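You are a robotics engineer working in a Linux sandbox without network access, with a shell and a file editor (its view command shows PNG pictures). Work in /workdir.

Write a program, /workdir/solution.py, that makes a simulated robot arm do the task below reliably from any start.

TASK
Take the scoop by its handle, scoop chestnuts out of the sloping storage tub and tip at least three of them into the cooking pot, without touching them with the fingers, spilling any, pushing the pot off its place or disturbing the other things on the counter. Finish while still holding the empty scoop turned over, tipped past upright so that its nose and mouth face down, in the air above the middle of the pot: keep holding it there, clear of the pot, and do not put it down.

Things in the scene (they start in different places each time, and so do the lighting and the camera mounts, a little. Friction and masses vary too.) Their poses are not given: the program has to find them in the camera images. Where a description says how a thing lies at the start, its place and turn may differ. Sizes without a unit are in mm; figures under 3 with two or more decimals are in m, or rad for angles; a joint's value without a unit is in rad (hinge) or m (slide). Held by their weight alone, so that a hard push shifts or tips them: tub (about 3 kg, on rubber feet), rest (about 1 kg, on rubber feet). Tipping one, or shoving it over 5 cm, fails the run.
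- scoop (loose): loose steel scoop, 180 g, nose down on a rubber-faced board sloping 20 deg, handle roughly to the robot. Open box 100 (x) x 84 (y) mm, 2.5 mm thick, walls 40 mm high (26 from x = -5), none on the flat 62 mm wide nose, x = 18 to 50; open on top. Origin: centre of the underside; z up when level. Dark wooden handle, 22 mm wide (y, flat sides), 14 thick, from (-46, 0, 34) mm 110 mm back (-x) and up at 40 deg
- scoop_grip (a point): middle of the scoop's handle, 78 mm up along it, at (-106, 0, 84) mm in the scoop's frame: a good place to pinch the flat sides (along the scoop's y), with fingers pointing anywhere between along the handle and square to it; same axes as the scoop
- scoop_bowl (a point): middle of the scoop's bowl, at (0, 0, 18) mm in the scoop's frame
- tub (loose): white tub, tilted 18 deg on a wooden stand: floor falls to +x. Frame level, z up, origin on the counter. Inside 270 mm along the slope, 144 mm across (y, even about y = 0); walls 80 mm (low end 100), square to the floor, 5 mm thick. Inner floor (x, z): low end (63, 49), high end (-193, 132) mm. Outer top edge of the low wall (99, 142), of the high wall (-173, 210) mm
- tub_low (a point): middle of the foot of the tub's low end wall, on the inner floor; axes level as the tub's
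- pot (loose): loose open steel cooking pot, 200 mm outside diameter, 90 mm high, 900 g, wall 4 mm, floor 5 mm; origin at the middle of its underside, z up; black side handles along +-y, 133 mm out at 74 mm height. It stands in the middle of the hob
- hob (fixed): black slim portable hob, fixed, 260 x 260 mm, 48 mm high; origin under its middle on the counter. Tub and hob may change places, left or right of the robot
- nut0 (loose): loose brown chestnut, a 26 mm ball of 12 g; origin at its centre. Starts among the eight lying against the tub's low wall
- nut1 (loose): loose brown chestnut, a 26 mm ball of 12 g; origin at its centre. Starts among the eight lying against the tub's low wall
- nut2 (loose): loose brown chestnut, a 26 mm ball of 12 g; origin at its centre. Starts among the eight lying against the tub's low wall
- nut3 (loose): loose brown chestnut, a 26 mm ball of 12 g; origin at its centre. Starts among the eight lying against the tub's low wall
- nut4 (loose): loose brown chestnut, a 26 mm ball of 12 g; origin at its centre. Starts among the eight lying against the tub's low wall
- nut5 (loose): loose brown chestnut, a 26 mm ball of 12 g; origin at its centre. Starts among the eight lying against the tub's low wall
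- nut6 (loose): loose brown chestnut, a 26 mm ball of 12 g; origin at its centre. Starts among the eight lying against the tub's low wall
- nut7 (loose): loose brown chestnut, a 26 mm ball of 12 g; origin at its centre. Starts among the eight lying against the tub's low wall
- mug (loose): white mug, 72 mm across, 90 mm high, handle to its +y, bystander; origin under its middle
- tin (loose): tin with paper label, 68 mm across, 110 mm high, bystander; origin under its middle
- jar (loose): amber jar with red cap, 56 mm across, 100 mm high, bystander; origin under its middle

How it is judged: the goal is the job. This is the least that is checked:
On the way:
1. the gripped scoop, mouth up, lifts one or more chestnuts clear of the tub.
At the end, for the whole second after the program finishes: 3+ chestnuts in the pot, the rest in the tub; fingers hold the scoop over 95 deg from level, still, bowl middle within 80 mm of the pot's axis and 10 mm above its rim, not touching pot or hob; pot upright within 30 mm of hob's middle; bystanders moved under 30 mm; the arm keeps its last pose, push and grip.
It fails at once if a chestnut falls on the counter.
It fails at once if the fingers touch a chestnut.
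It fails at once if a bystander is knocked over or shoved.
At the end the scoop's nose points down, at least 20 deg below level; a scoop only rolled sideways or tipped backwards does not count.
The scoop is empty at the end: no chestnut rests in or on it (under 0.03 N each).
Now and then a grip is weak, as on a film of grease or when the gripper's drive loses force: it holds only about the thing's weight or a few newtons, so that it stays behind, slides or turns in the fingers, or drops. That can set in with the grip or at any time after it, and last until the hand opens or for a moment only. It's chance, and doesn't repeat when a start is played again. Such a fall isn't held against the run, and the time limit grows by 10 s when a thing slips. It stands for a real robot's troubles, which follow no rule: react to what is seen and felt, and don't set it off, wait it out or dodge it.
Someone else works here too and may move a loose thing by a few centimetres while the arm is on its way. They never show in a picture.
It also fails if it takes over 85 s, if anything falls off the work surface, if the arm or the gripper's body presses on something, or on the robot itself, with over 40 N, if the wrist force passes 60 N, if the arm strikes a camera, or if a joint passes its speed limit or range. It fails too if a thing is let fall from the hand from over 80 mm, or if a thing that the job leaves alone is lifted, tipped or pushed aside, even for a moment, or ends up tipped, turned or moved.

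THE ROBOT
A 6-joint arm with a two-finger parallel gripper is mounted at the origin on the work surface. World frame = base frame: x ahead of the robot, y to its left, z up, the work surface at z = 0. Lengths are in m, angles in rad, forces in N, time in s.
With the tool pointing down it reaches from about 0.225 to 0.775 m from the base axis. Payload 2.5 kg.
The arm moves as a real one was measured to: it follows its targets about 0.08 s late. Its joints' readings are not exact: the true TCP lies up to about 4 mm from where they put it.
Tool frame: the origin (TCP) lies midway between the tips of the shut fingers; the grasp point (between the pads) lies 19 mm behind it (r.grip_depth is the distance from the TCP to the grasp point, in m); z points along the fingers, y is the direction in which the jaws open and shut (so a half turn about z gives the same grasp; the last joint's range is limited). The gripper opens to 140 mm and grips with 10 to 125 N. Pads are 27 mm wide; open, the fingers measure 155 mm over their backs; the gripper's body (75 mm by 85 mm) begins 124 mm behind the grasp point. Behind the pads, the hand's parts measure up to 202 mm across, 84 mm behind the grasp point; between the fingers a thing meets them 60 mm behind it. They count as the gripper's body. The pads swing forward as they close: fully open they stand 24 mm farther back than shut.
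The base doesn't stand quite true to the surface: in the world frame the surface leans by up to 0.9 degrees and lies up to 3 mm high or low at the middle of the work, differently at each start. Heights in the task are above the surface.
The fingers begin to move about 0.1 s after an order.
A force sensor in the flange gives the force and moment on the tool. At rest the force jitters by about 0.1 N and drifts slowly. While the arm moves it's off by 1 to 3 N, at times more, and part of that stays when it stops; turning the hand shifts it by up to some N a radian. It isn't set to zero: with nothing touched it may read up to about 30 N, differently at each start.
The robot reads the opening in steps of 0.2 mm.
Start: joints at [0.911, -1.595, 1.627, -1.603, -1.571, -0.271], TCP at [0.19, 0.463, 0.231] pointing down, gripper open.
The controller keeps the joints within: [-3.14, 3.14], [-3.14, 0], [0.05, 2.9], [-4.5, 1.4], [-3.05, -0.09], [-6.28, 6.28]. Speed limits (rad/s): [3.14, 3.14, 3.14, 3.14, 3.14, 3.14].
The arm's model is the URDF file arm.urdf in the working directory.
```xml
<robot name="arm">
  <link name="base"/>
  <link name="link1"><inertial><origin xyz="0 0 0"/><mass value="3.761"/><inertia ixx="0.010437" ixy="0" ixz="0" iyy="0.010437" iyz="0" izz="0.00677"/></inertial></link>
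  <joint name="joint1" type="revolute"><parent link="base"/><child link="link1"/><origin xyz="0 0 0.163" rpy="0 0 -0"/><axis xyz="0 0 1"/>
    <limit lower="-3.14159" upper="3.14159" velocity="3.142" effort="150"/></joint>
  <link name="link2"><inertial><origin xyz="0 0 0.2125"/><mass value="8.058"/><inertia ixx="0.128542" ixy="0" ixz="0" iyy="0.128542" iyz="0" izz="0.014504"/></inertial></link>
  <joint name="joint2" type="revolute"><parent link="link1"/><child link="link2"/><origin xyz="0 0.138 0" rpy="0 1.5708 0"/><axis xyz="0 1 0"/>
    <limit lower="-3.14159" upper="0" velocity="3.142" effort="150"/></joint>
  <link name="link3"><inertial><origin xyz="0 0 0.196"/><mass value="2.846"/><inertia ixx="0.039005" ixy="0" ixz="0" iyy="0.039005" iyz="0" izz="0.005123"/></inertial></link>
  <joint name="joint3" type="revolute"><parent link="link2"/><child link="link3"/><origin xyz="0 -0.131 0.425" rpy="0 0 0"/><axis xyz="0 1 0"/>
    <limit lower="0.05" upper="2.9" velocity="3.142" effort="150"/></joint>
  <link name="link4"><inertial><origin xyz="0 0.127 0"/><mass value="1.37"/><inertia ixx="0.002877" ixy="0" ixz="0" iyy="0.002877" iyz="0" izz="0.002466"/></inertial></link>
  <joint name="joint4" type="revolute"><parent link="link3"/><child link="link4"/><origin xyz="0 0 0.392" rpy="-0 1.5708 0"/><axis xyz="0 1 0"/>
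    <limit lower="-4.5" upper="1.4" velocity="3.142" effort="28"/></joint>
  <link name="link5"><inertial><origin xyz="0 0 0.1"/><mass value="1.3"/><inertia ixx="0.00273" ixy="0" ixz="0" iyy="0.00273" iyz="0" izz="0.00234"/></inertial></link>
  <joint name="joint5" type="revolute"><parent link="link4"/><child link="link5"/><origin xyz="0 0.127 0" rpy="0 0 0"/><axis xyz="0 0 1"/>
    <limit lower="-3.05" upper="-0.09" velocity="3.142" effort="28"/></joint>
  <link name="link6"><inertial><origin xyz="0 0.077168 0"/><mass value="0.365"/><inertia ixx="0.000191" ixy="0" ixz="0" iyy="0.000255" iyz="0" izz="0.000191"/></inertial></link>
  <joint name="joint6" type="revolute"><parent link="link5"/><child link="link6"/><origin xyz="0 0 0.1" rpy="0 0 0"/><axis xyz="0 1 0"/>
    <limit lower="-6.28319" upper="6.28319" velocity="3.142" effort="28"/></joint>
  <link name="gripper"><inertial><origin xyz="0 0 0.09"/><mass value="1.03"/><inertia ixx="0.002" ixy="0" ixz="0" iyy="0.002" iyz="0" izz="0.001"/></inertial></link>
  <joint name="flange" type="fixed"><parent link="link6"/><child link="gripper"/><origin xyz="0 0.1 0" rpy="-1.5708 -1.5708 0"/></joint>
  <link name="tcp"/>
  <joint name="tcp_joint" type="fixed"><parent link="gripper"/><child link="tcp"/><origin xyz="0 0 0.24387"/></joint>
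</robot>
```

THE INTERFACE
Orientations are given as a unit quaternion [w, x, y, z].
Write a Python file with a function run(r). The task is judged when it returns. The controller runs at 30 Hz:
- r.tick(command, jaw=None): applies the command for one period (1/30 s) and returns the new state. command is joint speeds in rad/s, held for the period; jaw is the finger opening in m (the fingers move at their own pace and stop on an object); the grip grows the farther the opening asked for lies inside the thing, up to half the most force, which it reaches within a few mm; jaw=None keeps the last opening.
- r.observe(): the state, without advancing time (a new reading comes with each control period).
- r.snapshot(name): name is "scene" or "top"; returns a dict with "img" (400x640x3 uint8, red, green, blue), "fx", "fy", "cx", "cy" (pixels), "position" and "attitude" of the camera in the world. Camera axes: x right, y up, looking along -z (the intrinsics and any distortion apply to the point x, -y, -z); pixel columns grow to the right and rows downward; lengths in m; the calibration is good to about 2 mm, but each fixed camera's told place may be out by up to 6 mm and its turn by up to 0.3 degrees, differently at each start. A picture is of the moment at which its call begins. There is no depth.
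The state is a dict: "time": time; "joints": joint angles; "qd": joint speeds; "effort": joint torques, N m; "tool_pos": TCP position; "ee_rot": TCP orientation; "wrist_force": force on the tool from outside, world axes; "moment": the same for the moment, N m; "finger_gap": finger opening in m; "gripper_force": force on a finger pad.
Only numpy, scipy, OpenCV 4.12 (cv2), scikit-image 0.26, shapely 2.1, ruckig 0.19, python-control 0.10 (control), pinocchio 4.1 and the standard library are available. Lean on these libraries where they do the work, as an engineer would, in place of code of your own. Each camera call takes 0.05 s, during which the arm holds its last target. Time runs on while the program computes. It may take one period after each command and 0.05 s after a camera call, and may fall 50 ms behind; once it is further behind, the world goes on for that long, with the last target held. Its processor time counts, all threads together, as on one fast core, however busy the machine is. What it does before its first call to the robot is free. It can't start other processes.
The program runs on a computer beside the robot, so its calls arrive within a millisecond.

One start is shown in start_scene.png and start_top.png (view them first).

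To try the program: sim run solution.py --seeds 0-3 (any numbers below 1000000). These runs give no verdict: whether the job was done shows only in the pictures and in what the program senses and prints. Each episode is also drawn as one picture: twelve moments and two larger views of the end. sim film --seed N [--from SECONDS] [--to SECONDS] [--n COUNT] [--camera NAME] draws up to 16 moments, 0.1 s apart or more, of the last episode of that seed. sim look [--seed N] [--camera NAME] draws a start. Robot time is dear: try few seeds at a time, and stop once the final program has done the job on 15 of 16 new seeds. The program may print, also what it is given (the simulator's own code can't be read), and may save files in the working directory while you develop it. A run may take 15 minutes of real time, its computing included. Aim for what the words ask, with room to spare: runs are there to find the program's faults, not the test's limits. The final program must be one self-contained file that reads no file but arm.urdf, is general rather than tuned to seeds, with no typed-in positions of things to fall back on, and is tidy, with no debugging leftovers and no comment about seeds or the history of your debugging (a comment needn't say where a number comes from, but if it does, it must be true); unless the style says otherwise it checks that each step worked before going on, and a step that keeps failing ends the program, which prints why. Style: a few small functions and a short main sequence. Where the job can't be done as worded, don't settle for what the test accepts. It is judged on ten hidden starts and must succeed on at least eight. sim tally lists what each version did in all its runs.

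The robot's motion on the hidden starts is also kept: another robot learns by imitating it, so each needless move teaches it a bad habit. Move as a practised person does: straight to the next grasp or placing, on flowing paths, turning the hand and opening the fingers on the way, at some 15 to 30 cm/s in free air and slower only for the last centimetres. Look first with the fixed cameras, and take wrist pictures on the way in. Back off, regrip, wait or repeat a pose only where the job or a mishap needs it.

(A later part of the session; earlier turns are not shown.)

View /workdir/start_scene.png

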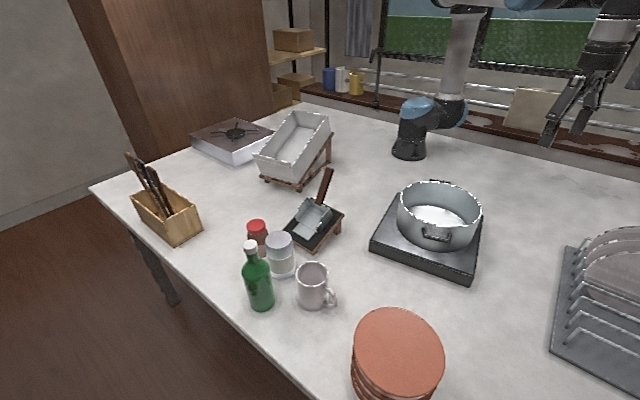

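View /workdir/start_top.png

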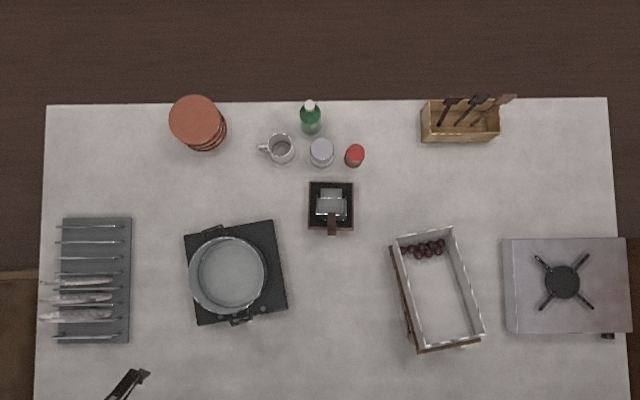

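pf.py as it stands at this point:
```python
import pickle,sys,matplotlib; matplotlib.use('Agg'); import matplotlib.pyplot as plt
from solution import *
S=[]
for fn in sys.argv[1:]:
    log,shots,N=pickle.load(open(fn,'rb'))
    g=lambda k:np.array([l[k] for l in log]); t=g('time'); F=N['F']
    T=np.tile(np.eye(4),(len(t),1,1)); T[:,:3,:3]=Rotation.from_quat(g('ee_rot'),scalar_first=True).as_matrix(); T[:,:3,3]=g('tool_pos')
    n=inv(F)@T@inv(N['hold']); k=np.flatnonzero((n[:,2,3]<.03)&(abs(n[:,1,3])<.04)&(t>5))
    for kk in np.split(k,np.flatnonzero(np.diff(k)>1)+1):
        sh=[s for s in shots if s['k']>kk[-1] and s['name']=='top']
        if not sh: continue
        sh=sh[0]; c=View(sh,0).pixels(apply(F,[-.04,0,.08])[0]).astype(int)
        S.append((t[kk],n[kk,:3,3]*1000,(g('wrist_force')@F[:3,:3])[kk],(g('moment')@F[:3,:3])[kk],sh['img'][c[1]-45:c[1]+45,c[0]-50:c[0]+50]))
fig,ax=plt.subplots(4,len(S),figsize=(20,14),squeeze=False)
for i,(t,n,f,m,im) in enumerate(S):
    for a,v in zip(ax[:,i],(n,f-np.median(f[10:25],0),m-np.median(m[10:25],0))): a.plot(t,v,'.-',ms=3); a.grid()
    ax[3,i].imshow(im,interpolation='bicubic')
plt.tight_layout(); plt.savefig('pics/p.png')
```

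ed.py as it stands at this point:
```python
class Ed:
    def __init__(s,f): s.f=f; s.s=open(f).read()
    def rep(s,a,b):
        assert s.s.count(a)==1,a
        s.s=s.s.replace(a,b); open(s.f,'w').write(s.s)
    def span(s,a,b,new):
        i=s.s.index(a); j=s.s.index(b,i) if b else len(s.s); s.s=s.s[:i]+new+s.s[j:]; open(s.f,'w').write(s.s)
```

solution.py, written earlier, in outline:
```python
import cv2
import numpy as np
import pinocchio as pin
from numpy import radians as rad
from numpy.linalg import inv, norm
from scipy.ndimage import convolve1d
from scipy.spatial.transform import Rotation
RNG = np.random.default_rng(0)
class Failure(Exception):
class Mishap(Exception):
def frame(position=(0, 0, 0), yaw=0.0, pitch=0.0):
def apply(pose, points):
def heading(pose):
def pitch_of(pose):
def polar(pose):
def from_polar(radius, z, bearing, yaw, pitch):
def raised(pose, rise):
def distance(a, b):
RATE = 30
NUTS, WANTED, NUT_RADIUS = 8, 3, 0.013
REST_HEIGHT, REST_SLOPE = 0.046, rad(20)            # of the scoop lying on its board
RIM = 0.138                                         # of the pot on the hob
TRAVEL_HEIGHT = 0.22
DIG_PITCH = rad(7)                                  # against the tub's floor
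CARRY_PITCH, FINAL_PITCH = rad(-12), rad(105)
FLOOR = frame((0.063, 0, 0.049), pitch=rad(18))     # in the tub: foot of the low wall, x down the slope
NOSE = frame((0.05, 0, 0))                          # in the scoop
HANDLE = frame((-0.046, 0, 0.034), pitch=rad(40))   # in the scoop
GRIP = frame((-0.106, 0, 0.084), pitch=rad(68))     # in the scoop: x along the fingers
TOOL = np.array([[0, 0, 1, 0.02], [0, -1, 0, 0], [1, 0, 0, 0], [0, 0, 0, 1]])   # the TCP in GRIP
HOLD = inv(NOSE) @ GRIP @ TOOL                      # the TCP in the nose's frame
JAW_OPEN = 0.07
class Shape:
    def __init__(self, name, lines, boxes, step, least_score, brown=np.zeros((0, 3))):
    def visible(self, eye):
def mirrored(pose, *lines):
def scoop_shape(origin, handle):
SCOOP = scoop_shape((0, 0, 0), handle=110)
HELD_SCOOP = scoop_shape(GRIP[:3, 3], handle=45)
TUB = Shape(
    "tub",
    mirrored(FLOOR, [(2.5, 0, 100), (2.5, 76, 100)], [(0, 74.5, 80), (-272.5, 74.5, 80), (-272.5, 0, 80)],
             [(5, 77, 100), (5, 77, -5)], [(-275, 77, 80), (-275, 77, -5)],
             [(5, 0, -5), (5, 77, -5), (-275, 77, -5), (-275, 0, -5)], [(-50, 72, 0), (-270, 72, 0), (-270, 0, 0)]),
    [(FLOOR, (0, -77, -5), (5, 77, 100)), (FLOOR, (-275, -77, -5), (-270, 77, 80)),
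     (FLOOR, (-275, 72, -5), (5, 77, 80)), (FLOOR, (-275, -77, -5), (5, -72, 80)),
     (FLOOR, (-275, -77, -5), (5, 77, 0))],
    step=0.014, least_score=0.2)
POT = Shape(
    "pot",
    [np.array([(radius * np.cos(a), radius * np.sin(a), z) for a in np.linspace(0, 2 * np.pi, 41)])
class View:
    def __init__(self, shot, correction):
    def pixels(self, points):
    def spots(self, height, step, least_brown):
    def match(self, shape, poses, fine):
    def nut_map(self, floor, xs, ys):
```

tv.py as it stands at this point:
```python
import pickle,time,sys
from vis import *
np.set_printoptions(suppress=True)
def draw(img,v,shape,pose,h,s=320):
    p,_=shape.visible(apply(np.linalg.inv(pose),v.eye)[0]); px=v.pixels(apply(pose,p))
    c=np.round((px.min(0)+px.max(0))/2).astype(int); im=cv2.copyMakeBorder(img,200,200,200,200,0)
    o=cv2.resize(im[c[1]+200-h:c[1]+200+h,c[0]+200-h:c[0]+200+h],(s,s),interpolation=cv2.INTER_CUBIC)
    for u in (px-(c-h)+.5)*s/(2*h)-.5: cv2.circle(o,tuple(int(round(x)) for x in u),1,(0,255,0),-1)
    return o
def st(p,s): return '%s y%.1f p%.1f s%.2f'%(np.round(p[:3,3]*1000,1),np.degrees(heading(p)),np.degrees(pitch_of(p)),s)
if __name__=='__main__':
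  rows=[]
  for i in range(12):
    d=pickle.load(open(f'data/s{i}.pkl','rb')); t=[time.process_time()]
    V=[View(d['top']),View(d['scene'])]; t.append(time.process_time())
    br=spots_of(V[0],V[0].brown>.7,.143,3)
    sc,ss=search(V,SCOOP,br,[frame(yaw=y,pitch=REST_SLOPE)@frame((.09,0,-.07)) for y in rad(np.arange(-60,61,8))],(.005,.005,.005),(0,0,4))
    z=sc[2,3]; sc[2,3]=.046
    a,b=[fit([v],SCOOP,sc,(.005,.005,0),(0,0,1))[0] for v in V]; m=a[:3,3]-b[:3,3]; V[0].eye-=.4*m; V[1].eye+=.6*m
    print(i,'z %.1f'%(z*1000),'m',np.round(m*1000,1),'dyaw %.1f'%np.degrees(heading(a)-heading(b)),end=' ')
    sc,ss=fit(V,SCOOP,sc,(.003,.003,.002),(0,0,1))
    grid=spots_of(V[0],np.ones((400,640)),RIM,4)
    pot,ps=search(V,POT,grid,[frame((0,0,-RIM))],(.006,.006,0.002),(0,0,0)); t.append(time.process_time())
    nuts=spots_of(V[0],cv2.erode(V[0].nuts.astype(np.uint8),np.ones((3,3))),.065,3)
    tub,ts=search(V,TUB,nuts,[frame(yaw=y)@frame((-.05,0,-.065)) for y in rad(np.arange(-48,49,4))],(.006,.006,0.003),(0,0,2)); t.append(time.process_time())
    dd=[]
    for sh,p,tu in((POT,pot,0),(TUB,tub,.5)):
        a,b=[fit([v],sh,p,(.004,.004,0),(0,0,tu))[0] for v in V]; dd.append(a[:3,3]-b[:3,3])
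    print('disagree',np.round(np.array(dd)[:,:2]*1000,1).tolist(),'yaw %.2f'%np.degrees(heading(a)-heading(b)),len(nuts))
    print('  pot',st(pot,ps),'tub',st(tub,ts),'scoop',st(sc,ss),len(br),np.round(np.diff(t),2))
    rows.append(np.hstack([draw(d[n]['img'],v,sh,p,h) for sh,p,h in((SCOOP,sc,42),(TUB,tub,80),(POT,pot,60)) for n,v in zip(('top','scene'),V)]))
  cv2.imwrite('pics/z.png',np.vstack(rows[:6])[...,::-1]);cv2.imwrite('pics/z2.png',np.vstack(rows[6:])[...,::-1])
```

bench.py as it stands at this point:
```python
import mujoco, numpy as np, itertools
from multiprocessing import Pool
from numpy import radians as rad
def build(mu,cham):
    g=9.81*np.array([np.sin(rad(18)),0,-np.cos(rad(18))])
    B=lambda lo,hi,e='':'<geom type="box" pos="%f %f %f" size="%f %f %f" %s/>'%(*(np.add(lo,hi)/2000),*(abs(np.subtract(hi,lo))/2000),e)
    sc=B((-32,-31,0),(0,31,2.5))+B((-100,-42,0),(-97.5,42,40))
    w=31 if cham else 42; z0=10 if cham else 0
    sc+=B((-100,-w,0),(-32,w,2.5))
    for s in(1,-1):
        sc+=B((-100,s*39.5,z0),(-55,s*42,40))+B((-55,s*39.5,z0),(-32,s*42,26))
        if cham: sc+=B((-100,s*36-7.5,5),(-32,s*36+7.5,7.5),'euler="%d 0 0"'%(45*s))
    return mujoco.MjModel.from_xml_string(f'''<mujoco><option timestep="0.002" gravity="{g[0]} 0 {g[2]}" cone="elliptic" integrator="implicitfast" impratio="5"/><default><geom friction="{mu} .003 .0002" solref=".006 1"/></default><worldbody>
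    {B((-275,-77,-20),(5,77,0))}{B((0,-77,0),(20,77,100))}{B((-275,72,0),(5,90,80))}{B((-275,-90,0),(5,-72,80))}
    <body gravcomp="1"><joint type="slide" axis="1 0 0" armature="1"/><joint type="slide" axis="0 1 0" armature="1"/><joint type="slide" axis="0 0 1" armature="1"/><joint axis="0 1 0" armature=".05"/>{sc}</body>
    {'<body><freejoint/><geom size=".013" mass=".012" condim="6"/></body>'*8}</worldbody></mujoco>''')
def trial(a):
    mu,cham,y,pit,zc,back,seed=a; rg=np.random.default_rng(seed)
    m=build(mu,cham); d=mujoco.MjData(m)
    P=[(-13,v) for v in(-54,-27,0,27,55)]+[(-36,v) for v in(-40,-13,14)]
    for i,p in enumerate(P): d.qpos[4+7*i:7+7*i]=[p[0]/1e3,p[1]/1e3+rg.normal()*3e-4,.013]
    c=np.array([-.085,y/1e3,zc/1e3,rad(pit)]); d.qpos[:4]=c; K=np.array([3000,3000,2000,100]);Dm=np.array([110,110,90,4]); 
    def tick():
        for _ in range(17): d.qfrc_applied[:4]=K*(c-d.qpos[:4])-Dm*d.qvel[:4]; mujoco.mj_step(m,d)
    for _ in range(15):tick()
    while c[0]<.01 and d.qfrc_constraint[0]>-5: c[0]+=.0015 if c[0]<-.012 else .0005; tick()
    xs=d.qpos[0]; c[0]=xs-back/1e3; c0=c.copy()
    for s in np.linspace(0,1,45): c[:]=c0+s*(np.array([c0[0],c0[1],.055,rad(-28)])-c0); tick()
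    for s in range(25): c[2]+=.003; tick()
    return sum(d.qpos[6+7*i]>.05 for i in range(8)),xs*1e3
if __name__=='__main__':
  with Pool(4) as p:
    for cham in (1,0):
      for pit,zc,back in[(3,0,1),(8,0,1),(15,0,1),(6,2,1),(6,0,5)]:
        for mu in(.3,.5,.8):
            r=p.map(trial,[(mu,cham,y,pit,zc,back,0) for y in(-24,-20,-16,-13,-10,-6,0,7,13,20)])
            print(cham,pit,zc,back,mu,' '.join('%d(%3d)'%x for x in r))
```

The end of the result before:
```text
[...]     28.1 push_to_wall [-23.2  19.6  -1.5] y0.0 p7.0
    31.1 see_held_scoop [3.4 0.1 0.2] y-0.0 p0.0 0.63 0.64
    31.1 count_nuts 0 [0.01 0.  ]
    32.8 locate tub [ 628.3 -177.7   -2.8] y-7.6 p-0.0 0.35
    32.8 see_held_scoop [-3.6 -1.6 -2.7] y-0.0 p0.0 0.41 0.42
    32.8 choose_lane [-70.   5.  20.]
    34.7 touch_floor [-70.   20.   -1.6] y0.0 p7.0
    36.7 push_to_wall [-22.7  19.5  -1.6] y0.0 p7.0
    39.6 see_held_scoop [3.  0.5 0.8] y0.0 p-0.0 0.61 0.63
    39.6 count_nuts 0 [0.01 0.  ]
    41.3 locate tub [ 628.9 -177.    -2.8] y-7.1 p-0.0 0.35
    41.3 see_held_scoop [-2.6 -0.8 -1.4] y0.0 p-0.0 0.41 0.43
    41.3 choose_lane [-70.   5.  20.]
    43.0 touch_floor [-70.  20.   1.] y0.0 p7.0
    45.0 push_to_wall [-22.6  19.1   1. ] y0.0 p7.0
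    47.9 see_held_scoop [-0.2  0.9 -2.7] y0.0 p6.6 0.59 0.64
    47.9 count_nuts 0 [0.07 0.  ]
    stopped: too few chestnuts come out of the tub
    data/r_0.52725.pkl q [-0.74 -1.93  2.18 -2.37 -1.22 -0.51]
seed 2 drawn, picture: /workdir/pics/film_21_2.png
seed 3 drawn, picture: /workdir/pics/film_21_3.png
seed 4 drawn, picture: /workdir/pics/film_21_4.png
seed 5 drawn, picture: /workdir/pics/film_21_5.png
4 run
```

```bash
cd /workdir; mkdir -p b; cp data/r_0.5{1755,3065,5101,2725}.pkl b/; python pf.py b/r_0.55101.pkl b/r_0.52725.pkl; cat > sh.py <<'E'
import pickle,sys
from solution import *
log,shots,N=pickle.load(open(sys.argv[1],'rb')); T=[]
for s in shots:
    if s['name']=='top':
        c=View(s,0).pixels(apply(N['F'],[-.07,0,.05])[0]).astype(int); im=cv2.resize(s['img'][c[1]-55:c[1]+55,c[0]-55:c[0]+55],(400,400),interpolation=cv2.INTER_CUBIC); cv2.putText(im,'%.1f'%s['time'],(5,20),0,.6,(255,255,0)); T.append(im)
T+=[T[0]*0]*(-len(T)%4)
cv2.imwrite('pics/z.png',np.vstack([np.hstack(T[i:i+4]) for i in range(0,len(T),4)])[...,::-1])
E
python sh.py b/r_0.52725.pkl
```

View /workdir/pics/p.png

View /workdir/pics/z.png

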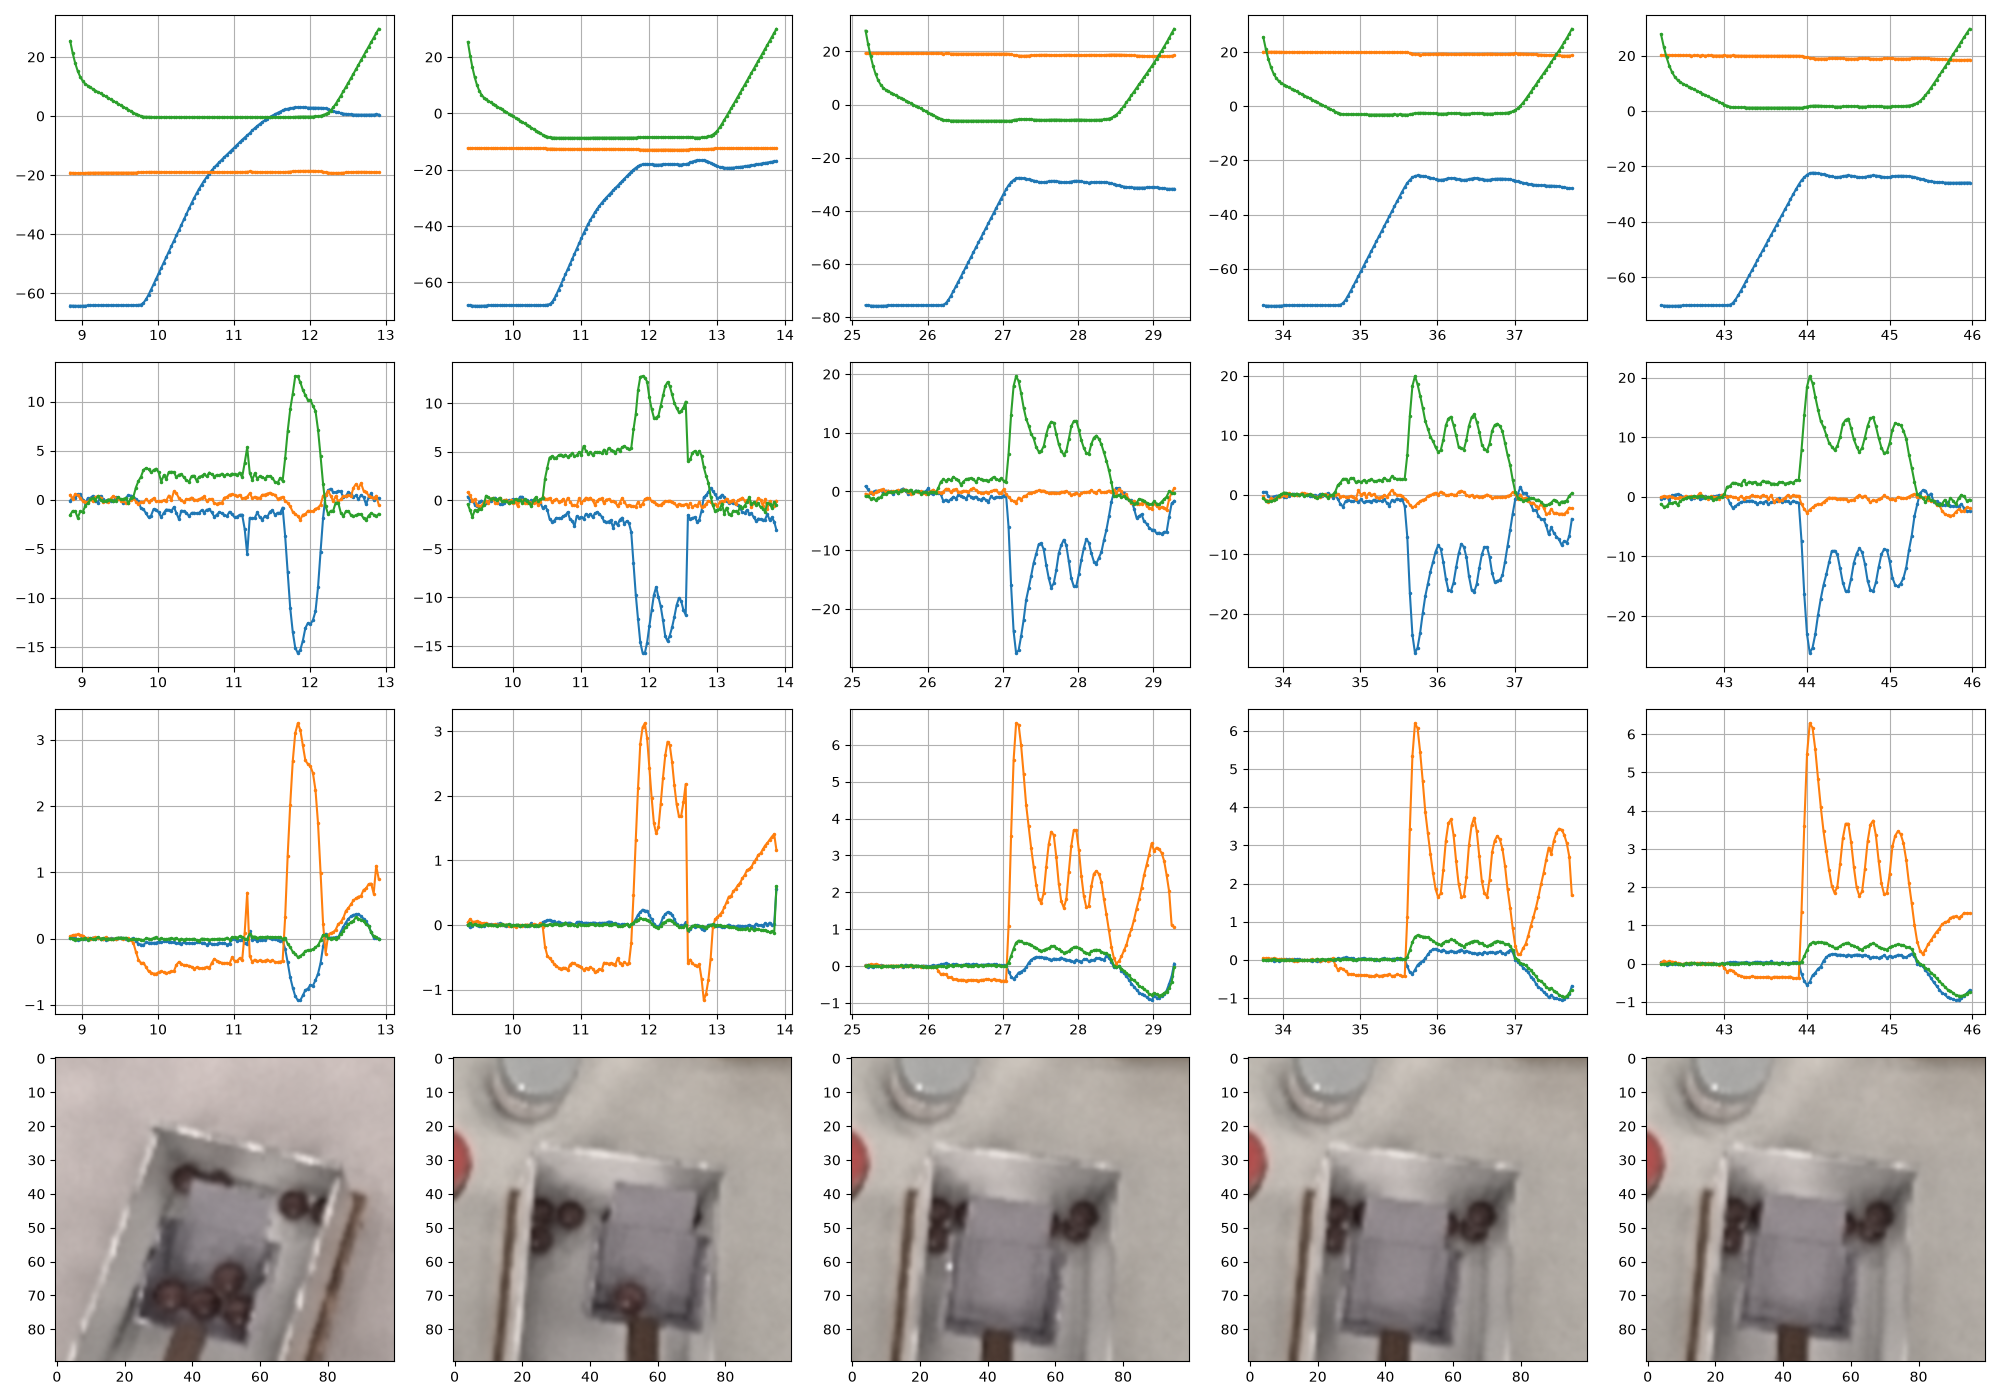

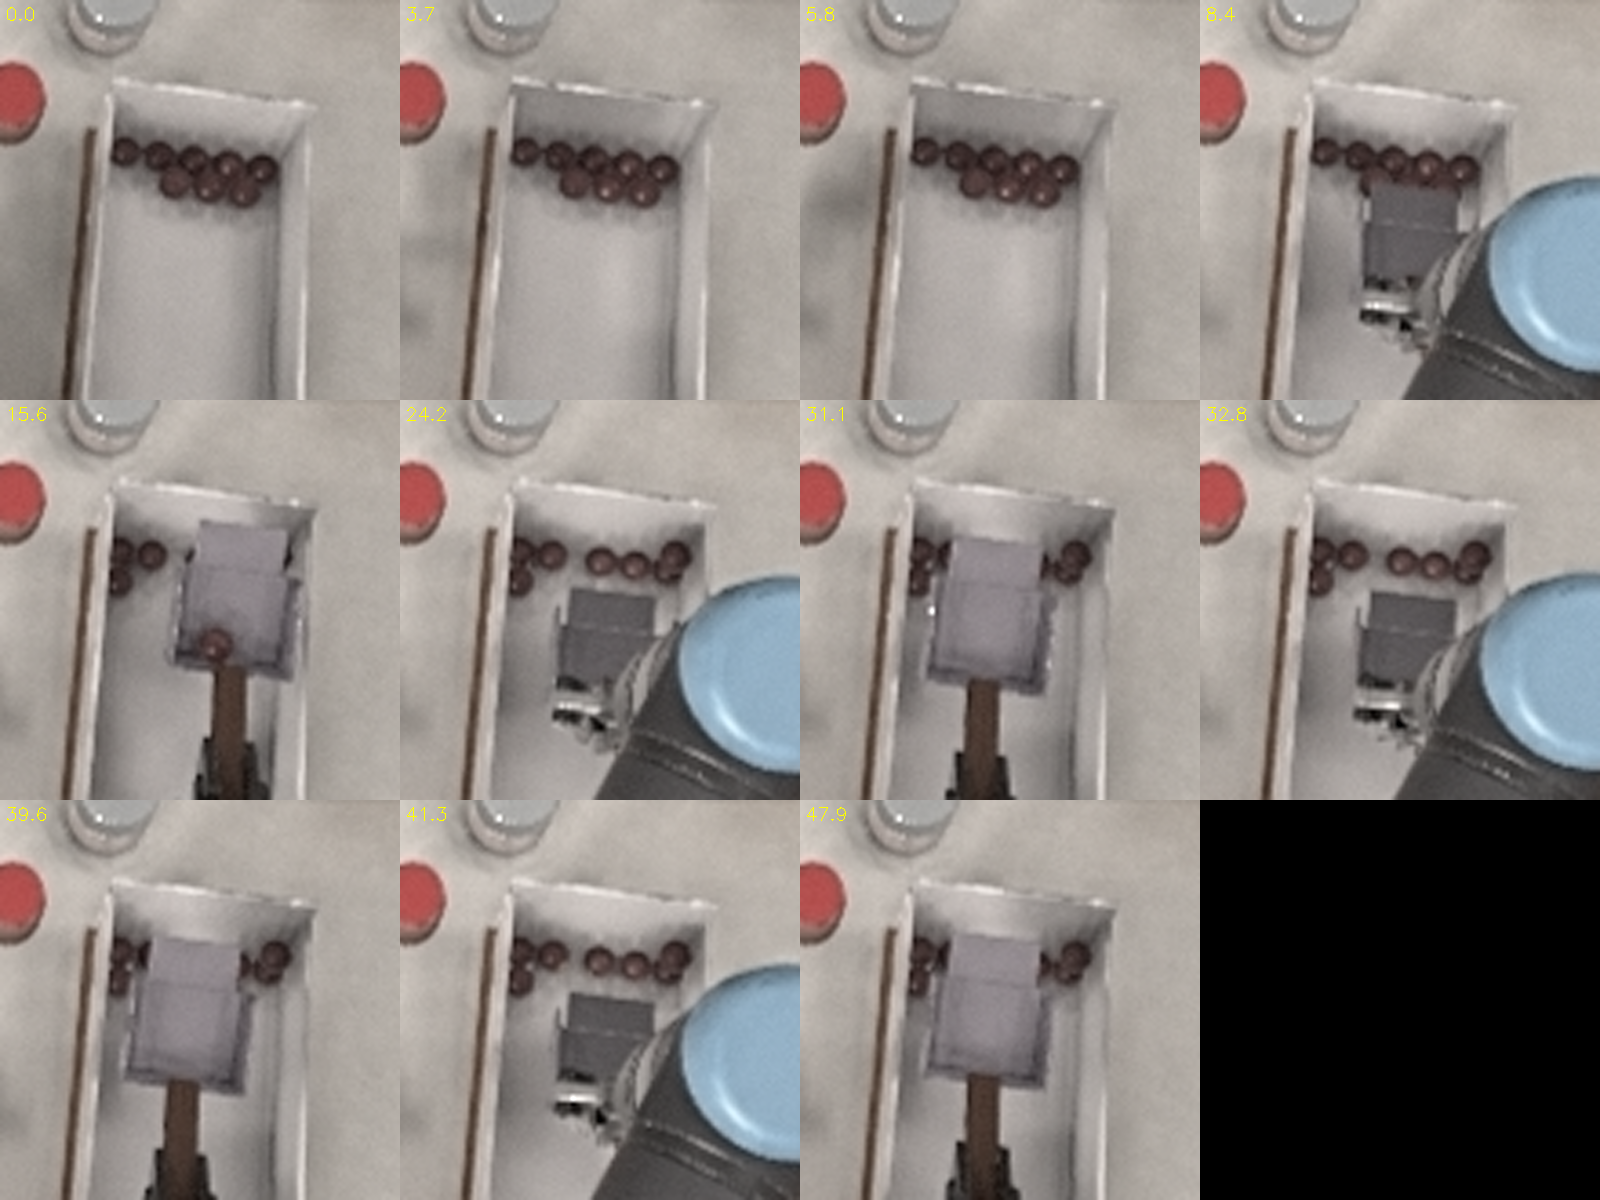

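```bash
cd /workdir; cat > bench2.py <<'E'
import mujoco, numpy as np, sys
from multiprocessing import Pool
from numpy import radians as rad
def build(mu,w):
    g=9.81*np.array([np.sin(rad(18)),0,-np.cos(rad(18))])
    B=lambda lo,hi,e='':'<geom type="box" density="2500" pos="%f %f %f" size="%f %f %f" %s/>'%(*(np.add(lo,hi)/2000),*(abs(np.subtract(hi,lo))/2000),e)
    sc='<geom type="mesh" mesh="n"/>'+B((-100,-42,0),(-97.5,42,40))+B((-100,-31,0),(-32,31,2.5))
    for s in(1,-1):
        sc+=B((-100,s*39.5,11),(-55,s*42,40))+B((-55,s*39.5,11),(-32,s*42,26))
        sc+=B((-100,s*w-8,6),(-32,s*w+8,8.5),'euler="%d 0 0"'%(45*s))
    V=' '.join('%f %f %f'%(x,y,z) for y in(-.031,.031) for x,z in((0,0),(0,.001),(-.032,0),(-.032,.0025)))
    return mujoco.MjModel.from_xml_string(f'''<mujoco><option timestep="0.002" gravity="{g[0]} 0 {g[2]}" cone="elliptic" integrator="implicitfast" impratio="10"/><default><geom friction=".4 .003 .0002" solref=".005 1" solimp=".95 .99 .001"/></default><asset><mesh name="n" vertex="{V}"/></asset><worldbody>
    {B((-275,-77,-20),(5,77,0))}{B((0,-77,0),(20,77,100))}{B((-275,72,0),(5,90,80))}{B((-275,-90,0),(5,-72,80))}
    <body><inertial pos="0 0 0" mass=".001" diaginertia="1e-5 1e-5 1e-5"/><joint type="slide" axis="1 0 0" armature="2"/><joint type="slide" axis="0 1 0" armature="2"/><joint type="slide" axis="0 0 1" armature="2"/><joint axis="0 0 1" armature=".2"/><joint axis="0 1 0" armature=".2"/>
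    <body gravcomp="1"><joint pos="-.156 0 .084" axis="0 1 0" stiffness="35" damping=".5" armature=".002"/>{sc}</body></body>
    {f'<body><freejoint/><geom size=".013" mass=".012" condim="6" priority="1" friction="{mu} .003 .0003"/></body>'*8}</worldbody></mujoco>''')
STD=[(-13,v) for v in(-54,-27,0,27,55)]+[(-35.3,v) for v in(-40.5,-13.5,13.5)]
def trial(a):
    o,seed=a; rg=np.random.default_rng(seed); mu=rg.uniform(*o.get('mu',(.3,.6)))
    m=build(mu,rg.uniform(34,36)); d=mujoco.MjData(m)
    for i,p in enumerate(o.get('P',STD)): d.qpos[6+7*i:9+7*i]=[p[0]/1e3,p[1]/1e3+rg.normal()*2e-4,.013]
    pit=rad(o.get('pit',7)); c=np.array([-.07,(o['y']+rg.normal()*1.7)/1e3,0,rad(o.get('yaw',0)),pit]); d.qpos[:5]=c; K=np.array([2e4,4e3,2e4,300,2000]);Dm=np.array([400,180,400,15,40])
    cs=c.copy(); f=np.zeros(3); S=dict(pk=0,v=0,x=0); wall=rg.normal()*.002
    def tick(off=0):
        for _ in range(17):
            cs[:]+=(c+off-cs)*.03; d.qfrc_applied[:5]=K*(cs-d.qpos[:5])-Dm*d.qvel[:5]; mujoco.mj_step(m,d); S['v']=max(S['v'],d.qvel[8::6].max())
        f[:]+=.6*(d.qfrc_constraint[:3]-f)
        if d.qpos[0]<-.004-abs(c[3])*.031 and -f[0]>S['pk']: S['pk']=-f[0]; S['x']=d.qpos[0]
    c[2]=-.0018
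    for _ in range(12):tick()
    st=0; mode=o['mode']; amp=0; z0=c[2]; ok=False
    for i in range(180):
        tg=wall-c[0]
        if st>4 and tg<.005 and f[0]<-5: ok=True; break
        if st>(2 if mode=='rise' else 45): break
        if mode=='arc' and tg<o['at']: break
        c[0]+=np.interp(tg,(.003,.01,.025,.04),(.012,.022,.022,.055))*np.clip((o.get('F',12)+f[0])/8,-.3,1)/30
        if f[0]<-3 and tg>.005: c[1]+=.004*(f[1]-np.clip(f[1],-.8,.8))/30
        st=st+1 if f[0]<-4 else 0
        amp+=.3*((st>0 and tg>.005)-amp)
        tick(np.array([0,1,0,0,0])*amp*.003*np.sin(i*.7) if mode=='wig' else 0)
    if ok or mode in('push','wig'): c[0]-=.003; goal=c[0]
    else: goal=wall-.002
    for s in range(50):
        c[0]=min(goal,c[0]+o.get('v',.025)*np.clip((4+f[0])/4,-.5,1)/30)
        c[2]=np.interp(s,(0,6,50),(z0,.002,.063)); c[4]=np.interp(s,(6,50),(pit,rad(-33))); tick()
    for s in range(8): c[2]+=.001; tick()
    for s in range(12): c[0]-=.0022; c[2]+=.0014; tick()
    for s in range(20): c[2]+=.003; tick()
    return (d.qpos[8::7]>.06).sum(),S['pk'],S['v'],S['x']*1e3
def ev(p,o,n=24):
    r=np.array(p.map(trial,[(o,s) for s in range(n)]))
    print({k:v for k,v in o.items() if k!='P'},np.bincount(r[:,0].astype(int),minlength=7),'pk %.1f/%.1f vmax %.2f x %.0f'%(np.median(r[:,1]),r[:,1].max(),r[:,2].max(),np.median(r[:,3])),flush=True)
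if __name__=='__main__':
  with Pool(4) as p:
    for y in(-13.5,10):
        for o in [dict(mode='push'),dict(mode='wig',F=9),dict(mode='rise'),dict(mode='arc',at=.016),dict(mode='push',pit=2),dict(mode='push',pit=15),dict(mode='push',yaw=7),dict(mode='push',yaw=-7)]: ev(p,dict(o,y=y))
    for y in(-24,-19,-7,0,6,14,20):
        for md in('wig','rise'): ev(p,dict(mode=md,y=y))
E
time python bench2.py
```

```text
{'mode': 'push', 'y': -13.5} [ 0  3  0  0  4 17  0] pk 14.0/15.6 vmax 0.19 x -9
{'mode': 'wig', 'F': 9, 'y': -13.5} [ 0  0  0  0  2 22  0] pk 10.0/12.0 vmax 0.18 x -10
{'mode': 'rise', 'y': -13.5} [ 0  0  0  0  2 22  0] pk 11.3/15.5 vmax 0.20 x -10
{'mode': 'arc', 'at': 0.016, 'y': -13.5} [ 0  0  0  5 11  8  0] pk 3.4/4.1 vmax 0.17 x -26
{'mode': 'push', 'pit': 2, 'y': -13.5} [ 0  2  0  4  5 13  0] pk 10.7/14.0 vmax 0.16 x -7
{'mode': 'push', 'pit': 15, 'y': -13.5} [ 0 15  0  1  4  4  0] pk 13.8/17.0 vmax 0.18 x -12
{'mode': 'push', 'yaw': 7, 'y': -13.5} [ 0  2  0  1 21  0  0] pk 5.5/16.4 vmax 0.13 x -12
{'mode': 'push', 'yaw': -7, 'y': -13.5} [ 0  1  0  1 21  1  0] pk 5.9/15.6 vmax 0.18 x -12
{'mode': 'push', 'y': 10} [ 0  0  0 15  9  0  0] pk 3.5/12.0 vmax 0.12 x -9
{'mode': 'wig', 'F': 9, 'y': 10} [ 0  0  0 18  6  0  0] pk 3.6/8.8 vmax 0.12 x -13
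{'mode': 'rise', 'y': 10} [ 0  0  1 18  5  0  0] pk 3.5/9.9 vmax 0.16 x -9
{'mode': 'arc', 'at': 0.016, 'y': 10} [ 0  0  3 19  2  0  0] pk 3.0/4.5 vmax 0.13 x -19
{'mode': 'push', 'pit': 2, 'y': 10} [ 0  0  0 19  5  0  0] pk 3.1/11.4 vmax 0.11 x -13
{'mode': 'push', 'pit': 15, 'y': 10} [ 0  0  0  4 20  0  0] pk 4.7/7.6 vmax 0.12 x -11
{'mode': 'push', 'yaw': 7, 'y': 10} [ 0  1  0 23  0  0  0] pk 9.5/14.5 vmax 0.13 x -15
{'mode': 'push', 'yaw': -7, 'y': 10} [ 0  0 24  0  0  0  0] pk 3.3/4.6 vmax 0.14 x -14
{'mode': 'wig', 'y': -24} [11  3 10  0  0  0  0] pk 17.4/22.9 vmax 0.18 x -17
{'mode': 'rise', 'y': -24} [ 2  2  2  8 10  0  0] pk 16.6/29.2 vmax 0.20 x -17
{'mode': 'wig', 'y': -19} [ 5  2  0  0  3 14  0] pk 14.6/21.9 vmax 0.19 x -16
{'mode': 'rise', 'y': -19} [ 0  0  2 13  1  8  0] pk 14.2/19.9 vmax 0.18 x -16
{'mode': 'wig', 'y': -7} [ 4  6  0  0  1 13  0] pk 16.2/19.9 vmax 0.23 x -16
{'mode': 'rise', 'y': -7} [ 0  0  0 17  3  4  0] pk 15.6/18.7 vmax 0.23 x -16
{'mode': 'wig', 'y': 0} [ 8 11  0  3  2  0  0] pk 16.1/21.5 vmax 0.15 x -17
{'mode': 'rise', 'y': 0} [ 0  0  3 21  0  0  0] pk 15.3/18.0 vmax 0.22 x -17
{'mode': 'wig', 'y': 6} [ 0  0  0 13 11  0  0] pk 12.5/15.4 vmax 0.12 x -10
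{'mode': 'rise', 'y': 6} [ 0  0  8 16  0  0  0] pk 10.1/15.3 vmax 0.15 x -11
{'mode': 'wig', 'y': 14} [ 0  0  0 22  2  0  0] pk 3.4/6.2 vmax 0.12 x -12
{'mode': 'rise', 'y': 14} [ 0  0  0 21  3  0  0] pk 3.4/6.3 vmax 0.23 x -12
{'mode': 'wig', 'y': 20} [ 9  5  0  0 10  0  0] pk 16.2/22.5 vmax 0.16 x -16
{'mode': 'rise', 'y': 20} [ 0  0  2 14  8  0  0] pk 15.3/20.4 vmax 0.18 x -16

real	1m48.933s
user	6m57.642s
sys	0m0.148s
```

```bash
cd /workdir; python - <<'E'
from ed import Ed
e=Ed('bench2.py')
e.rep("mode=='arc' and tg<o['at']","mode=='arc' and (tg<o['at'] or f[0]<-4)")
e.rep("goal=wall-.002","goal=wall+o.get('g',-.002)")
e.rep("c[2]=np.interp(s,(0,6,50),(z0,.002,.063)); c[4]=np.interp(s,(6,50),(pit,rad(-33)))","k=o.get('k',6); c[2]=np.interp(s,(0,k,50),(z0,o.get('z',.002),.063)); c[4]=np.interp(s,(0,k,50),(pit,rad(o.get('p',7)),rad(-33)))")
e.span("    for y in(-13.5,10)",None,'''    b=dict(mode='arc',y=-13.5,mu=(.3,.7))
    for at in(.013,.010,.006):
        for o in({},dict(k=10,z=.003,p=0),dict(k=12,z=.005,p=3)): ev(p,dict(b,at=at,**o))
    b.update(at=.009,k=10,z=.003,p=0)
    for o in(dict(g=-.006),dict(g=.002),dict(pit=4),dict(yaw=4),dict(y=-18),dict(y=-9),dict(y=0)): ev(p,dict(b,**o))
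    for P in([(-13,v) for v in(-58,-30,-2,30,58)]+[(-39,58)],[(-13,v) for v in(-54,-27,0,27,55)]+[(-35.3,v) for v in(-40.5,41)]):
        for y in(-20,-13,0,20): ev(p,dict(b,y=y,P=P),12)
''')
E
python bench2.py
```

```text
{'mode': 'arc', 'y': -13.5, 'mu': (0.3, 0.7), 'at': 0.013} [ 0  0  0  7  6 11  0] pk 4.0/6.0 vmax 0.14 x -18
{'mode': 'arc', 'y': -13.5, 'mu': (0.3, 0.7), 'at': 0.013, 'k': 10, 'z': 0.003, 'p': 0} [ 0  0  0  6  4 14  0] pk 4.0/6.0 vmax 0.16 x -18
{'mode': 'arc', 'y': -13.5, 'mu': (0.3, 0.7), 'at': 0.013, 'k': 12, 'z': 0.005, 'p': 3} [ 0  0  0  3  7 14  0] pk 4.0/6.0 vmax 0.23 x -18
{'mode': 'arc', 'y': -13.5, 'mu': (0.3, 0.7), 'at': 0.01} [ 0  0  0  7  4 13  0] pk 5.3/9.4 vmax 0.14 x -13
{'mode': 'arc', 'y': -13.5, 'mu': (0.3, 0.7), 'at': 0.01, 'k': 10, 'z': 0.003, 'p': 0} [ 0  0  0  6  3 15  0] pk 5.2/9.3 vmax 0.20 x -13
{'mode': 'arc', 'y': -13.5, 'mu': (0.3, 0.7), 'at': 0.01, 'k': 12, 'z': 0.005, 'p': 3} [ 0  0  0  3  6 15  0] pk 5.2/9.3 vmax 0.23 x -13
{'mode': 'arc', 'y': -13.5, 'mu': (0.3, 0.7), 'at': 0.006} [ 0  0  0  7  4 13  0] pk 5.5/11.3 vmax 0.19 x -13
{'mode': 'arc', 'y': -13.5, 'mu': (0.3, 0.7), 'at': 0.006, 'k': 10, 'z': 0.003, 'p': 0} [ 0  0  0  6  3 15  0] pk 5.4/11.4 vmax 0.18 x -13
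{'mode': 'arc', 'y': -13.5, 'mu': (0.3, 0.7), 'at': 0.006, 'k': 12, 'z': 0.005, 'p': 3} [ 0  0  0  3  6 15  0] pk 5.4/11.3 vmax 0.23 x -13
{'mode': 'arc', 'y': -13.5, 'mu': (0.3, 0.7), 'at': 0.009, 'k': 10, 'z': 0.003, 'p': 0, 'g': -0.006} [ 0  0  0  9  5 10  0] pk 5.3/11.4 vmax 0.12 x -13
{'mode': 'arc', 'y': -13.5, 'mu': (0.3, 0.7), 'at': 0.009, 'k': 10, 'z': 0.003, 'p': 0, 'g': 0.002} [ 0  0  0  7  3 14  0] pk 5.3/11.4 vmax 0.30 x -13
{'mode': 'arc', 'y': -13.5, 'mu': (0.3, 0.7), 'at': 0.009, 'k': 10, 'z': 0.003, 'p': 0, 'pit': 4} [ 0  0  0  5  4 15  0] pk 4.8/8.3 vmax 0.19 x -12
{'mode': 'arc', 'y': -13.5, 'mu': (0.3, 0.7), 'at': 0.009, 'k': 10, 'z': 0.003, 'p': 0, 'yaw': 4} [ 0  1  0  2  5 16  0] pk 4.7/33.8 vmax 0.17 x -13
{'mode': 'arc', 'y': -18, 'mu': (0.3, 0.7), 'at': 0.009, 'k': 10, 'z': 0.003, 'p': 0} [ 0  0  0  5  9 10  0] pk 5.0/12.4 vmax 0.23 x -17
{'mode': 'arc', 'y': -9, 'mu': (0.3, 0.7), 'at': 0.009, 'k': 10, 'z': 0.003, 'p': 0} [1 0 0 6 8 9 0] pk 5.7/11.1 vmax 0.16 x -17
{'mode': 'arc', 'y': 0, 'mu': (0.3, 0.7), 'at': 0.009, 'k': 10, 'z': 0.003, 'p': 0} [ 3  0  0 14  7  0  0] pk 8.3/24.6 vmax 0.27 x -18
{'mode': 'arc', 'y': -20, 'mu': (0.3, 0.7), 'at': 0.009, 'k': 10, 'z': 0.003, 'p': 0} [ 0 12  0  0  0  0  0] pk 3.1/6.0 vmax 4.11 x -19
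{'mode': 'arc', 'y': -13, 'mu': (0.3, 0.7), 'at': 0.009, 'k': 10, 'z': 0.003, 'p': 0} [ 0 12  0  0  0  0  0] pk 2.8/5.7 vmax 4.11 x -19
{'mode': 'arc', 'y': 0, 'mu': (0.3, 0.7), 'at': 0.009, 'k': 10, 'z': 0.003, 'p': 0} [0 6 6 0 0 0 0] pk 3.1/6.3 vmax 4.11 x -19
{'mode': 'arc', 'y': 20, 'mu': (0.3, 0.7), 'at': 0.009, 'k': 10, 'z': 0.003, 'p': 0} [11  0  0  1  0  0  0] pk 12.8/14.0 vmax 4.11 x -21
{'mode': 'arc', 'y': -20, 'mu': (0.3, 0.7), 'at': 0.009, 'k': 10, 'z': 0.003, 'p': 0} [ 0  0 12  0  0  0  0] pk 2.9/5.2 vmax 3.08 x -18
{'mode': 'arc', 'y': -13, 'mu': (0.3, 0.7), 'at': 0.009, 'k': 10, 'z': 0.003, 'p': 0} [0 3 9 0 0 0 0] pk 3.2/5.9 vmax 3.08 x -18
{'mode': 'arc', 'y': 0, 'mu': (0.3, 0.7), 'at': 0.009, 'k': 10, 'z': 0.003, 'p': 0} [ 1  1 10  0  0  0  0] pk 7.1/24.3 vmax 3.08 x -18
{'mode': 'arc', 'y': 20, 'mu': (0.3, 0.7), 'at': 0.009, 'k': 10, 'z': 0.003, 'p': 0} [ 0  0 11  1  0  0  0] pk 2.7/5.3 vmax 3.08 x -18
```

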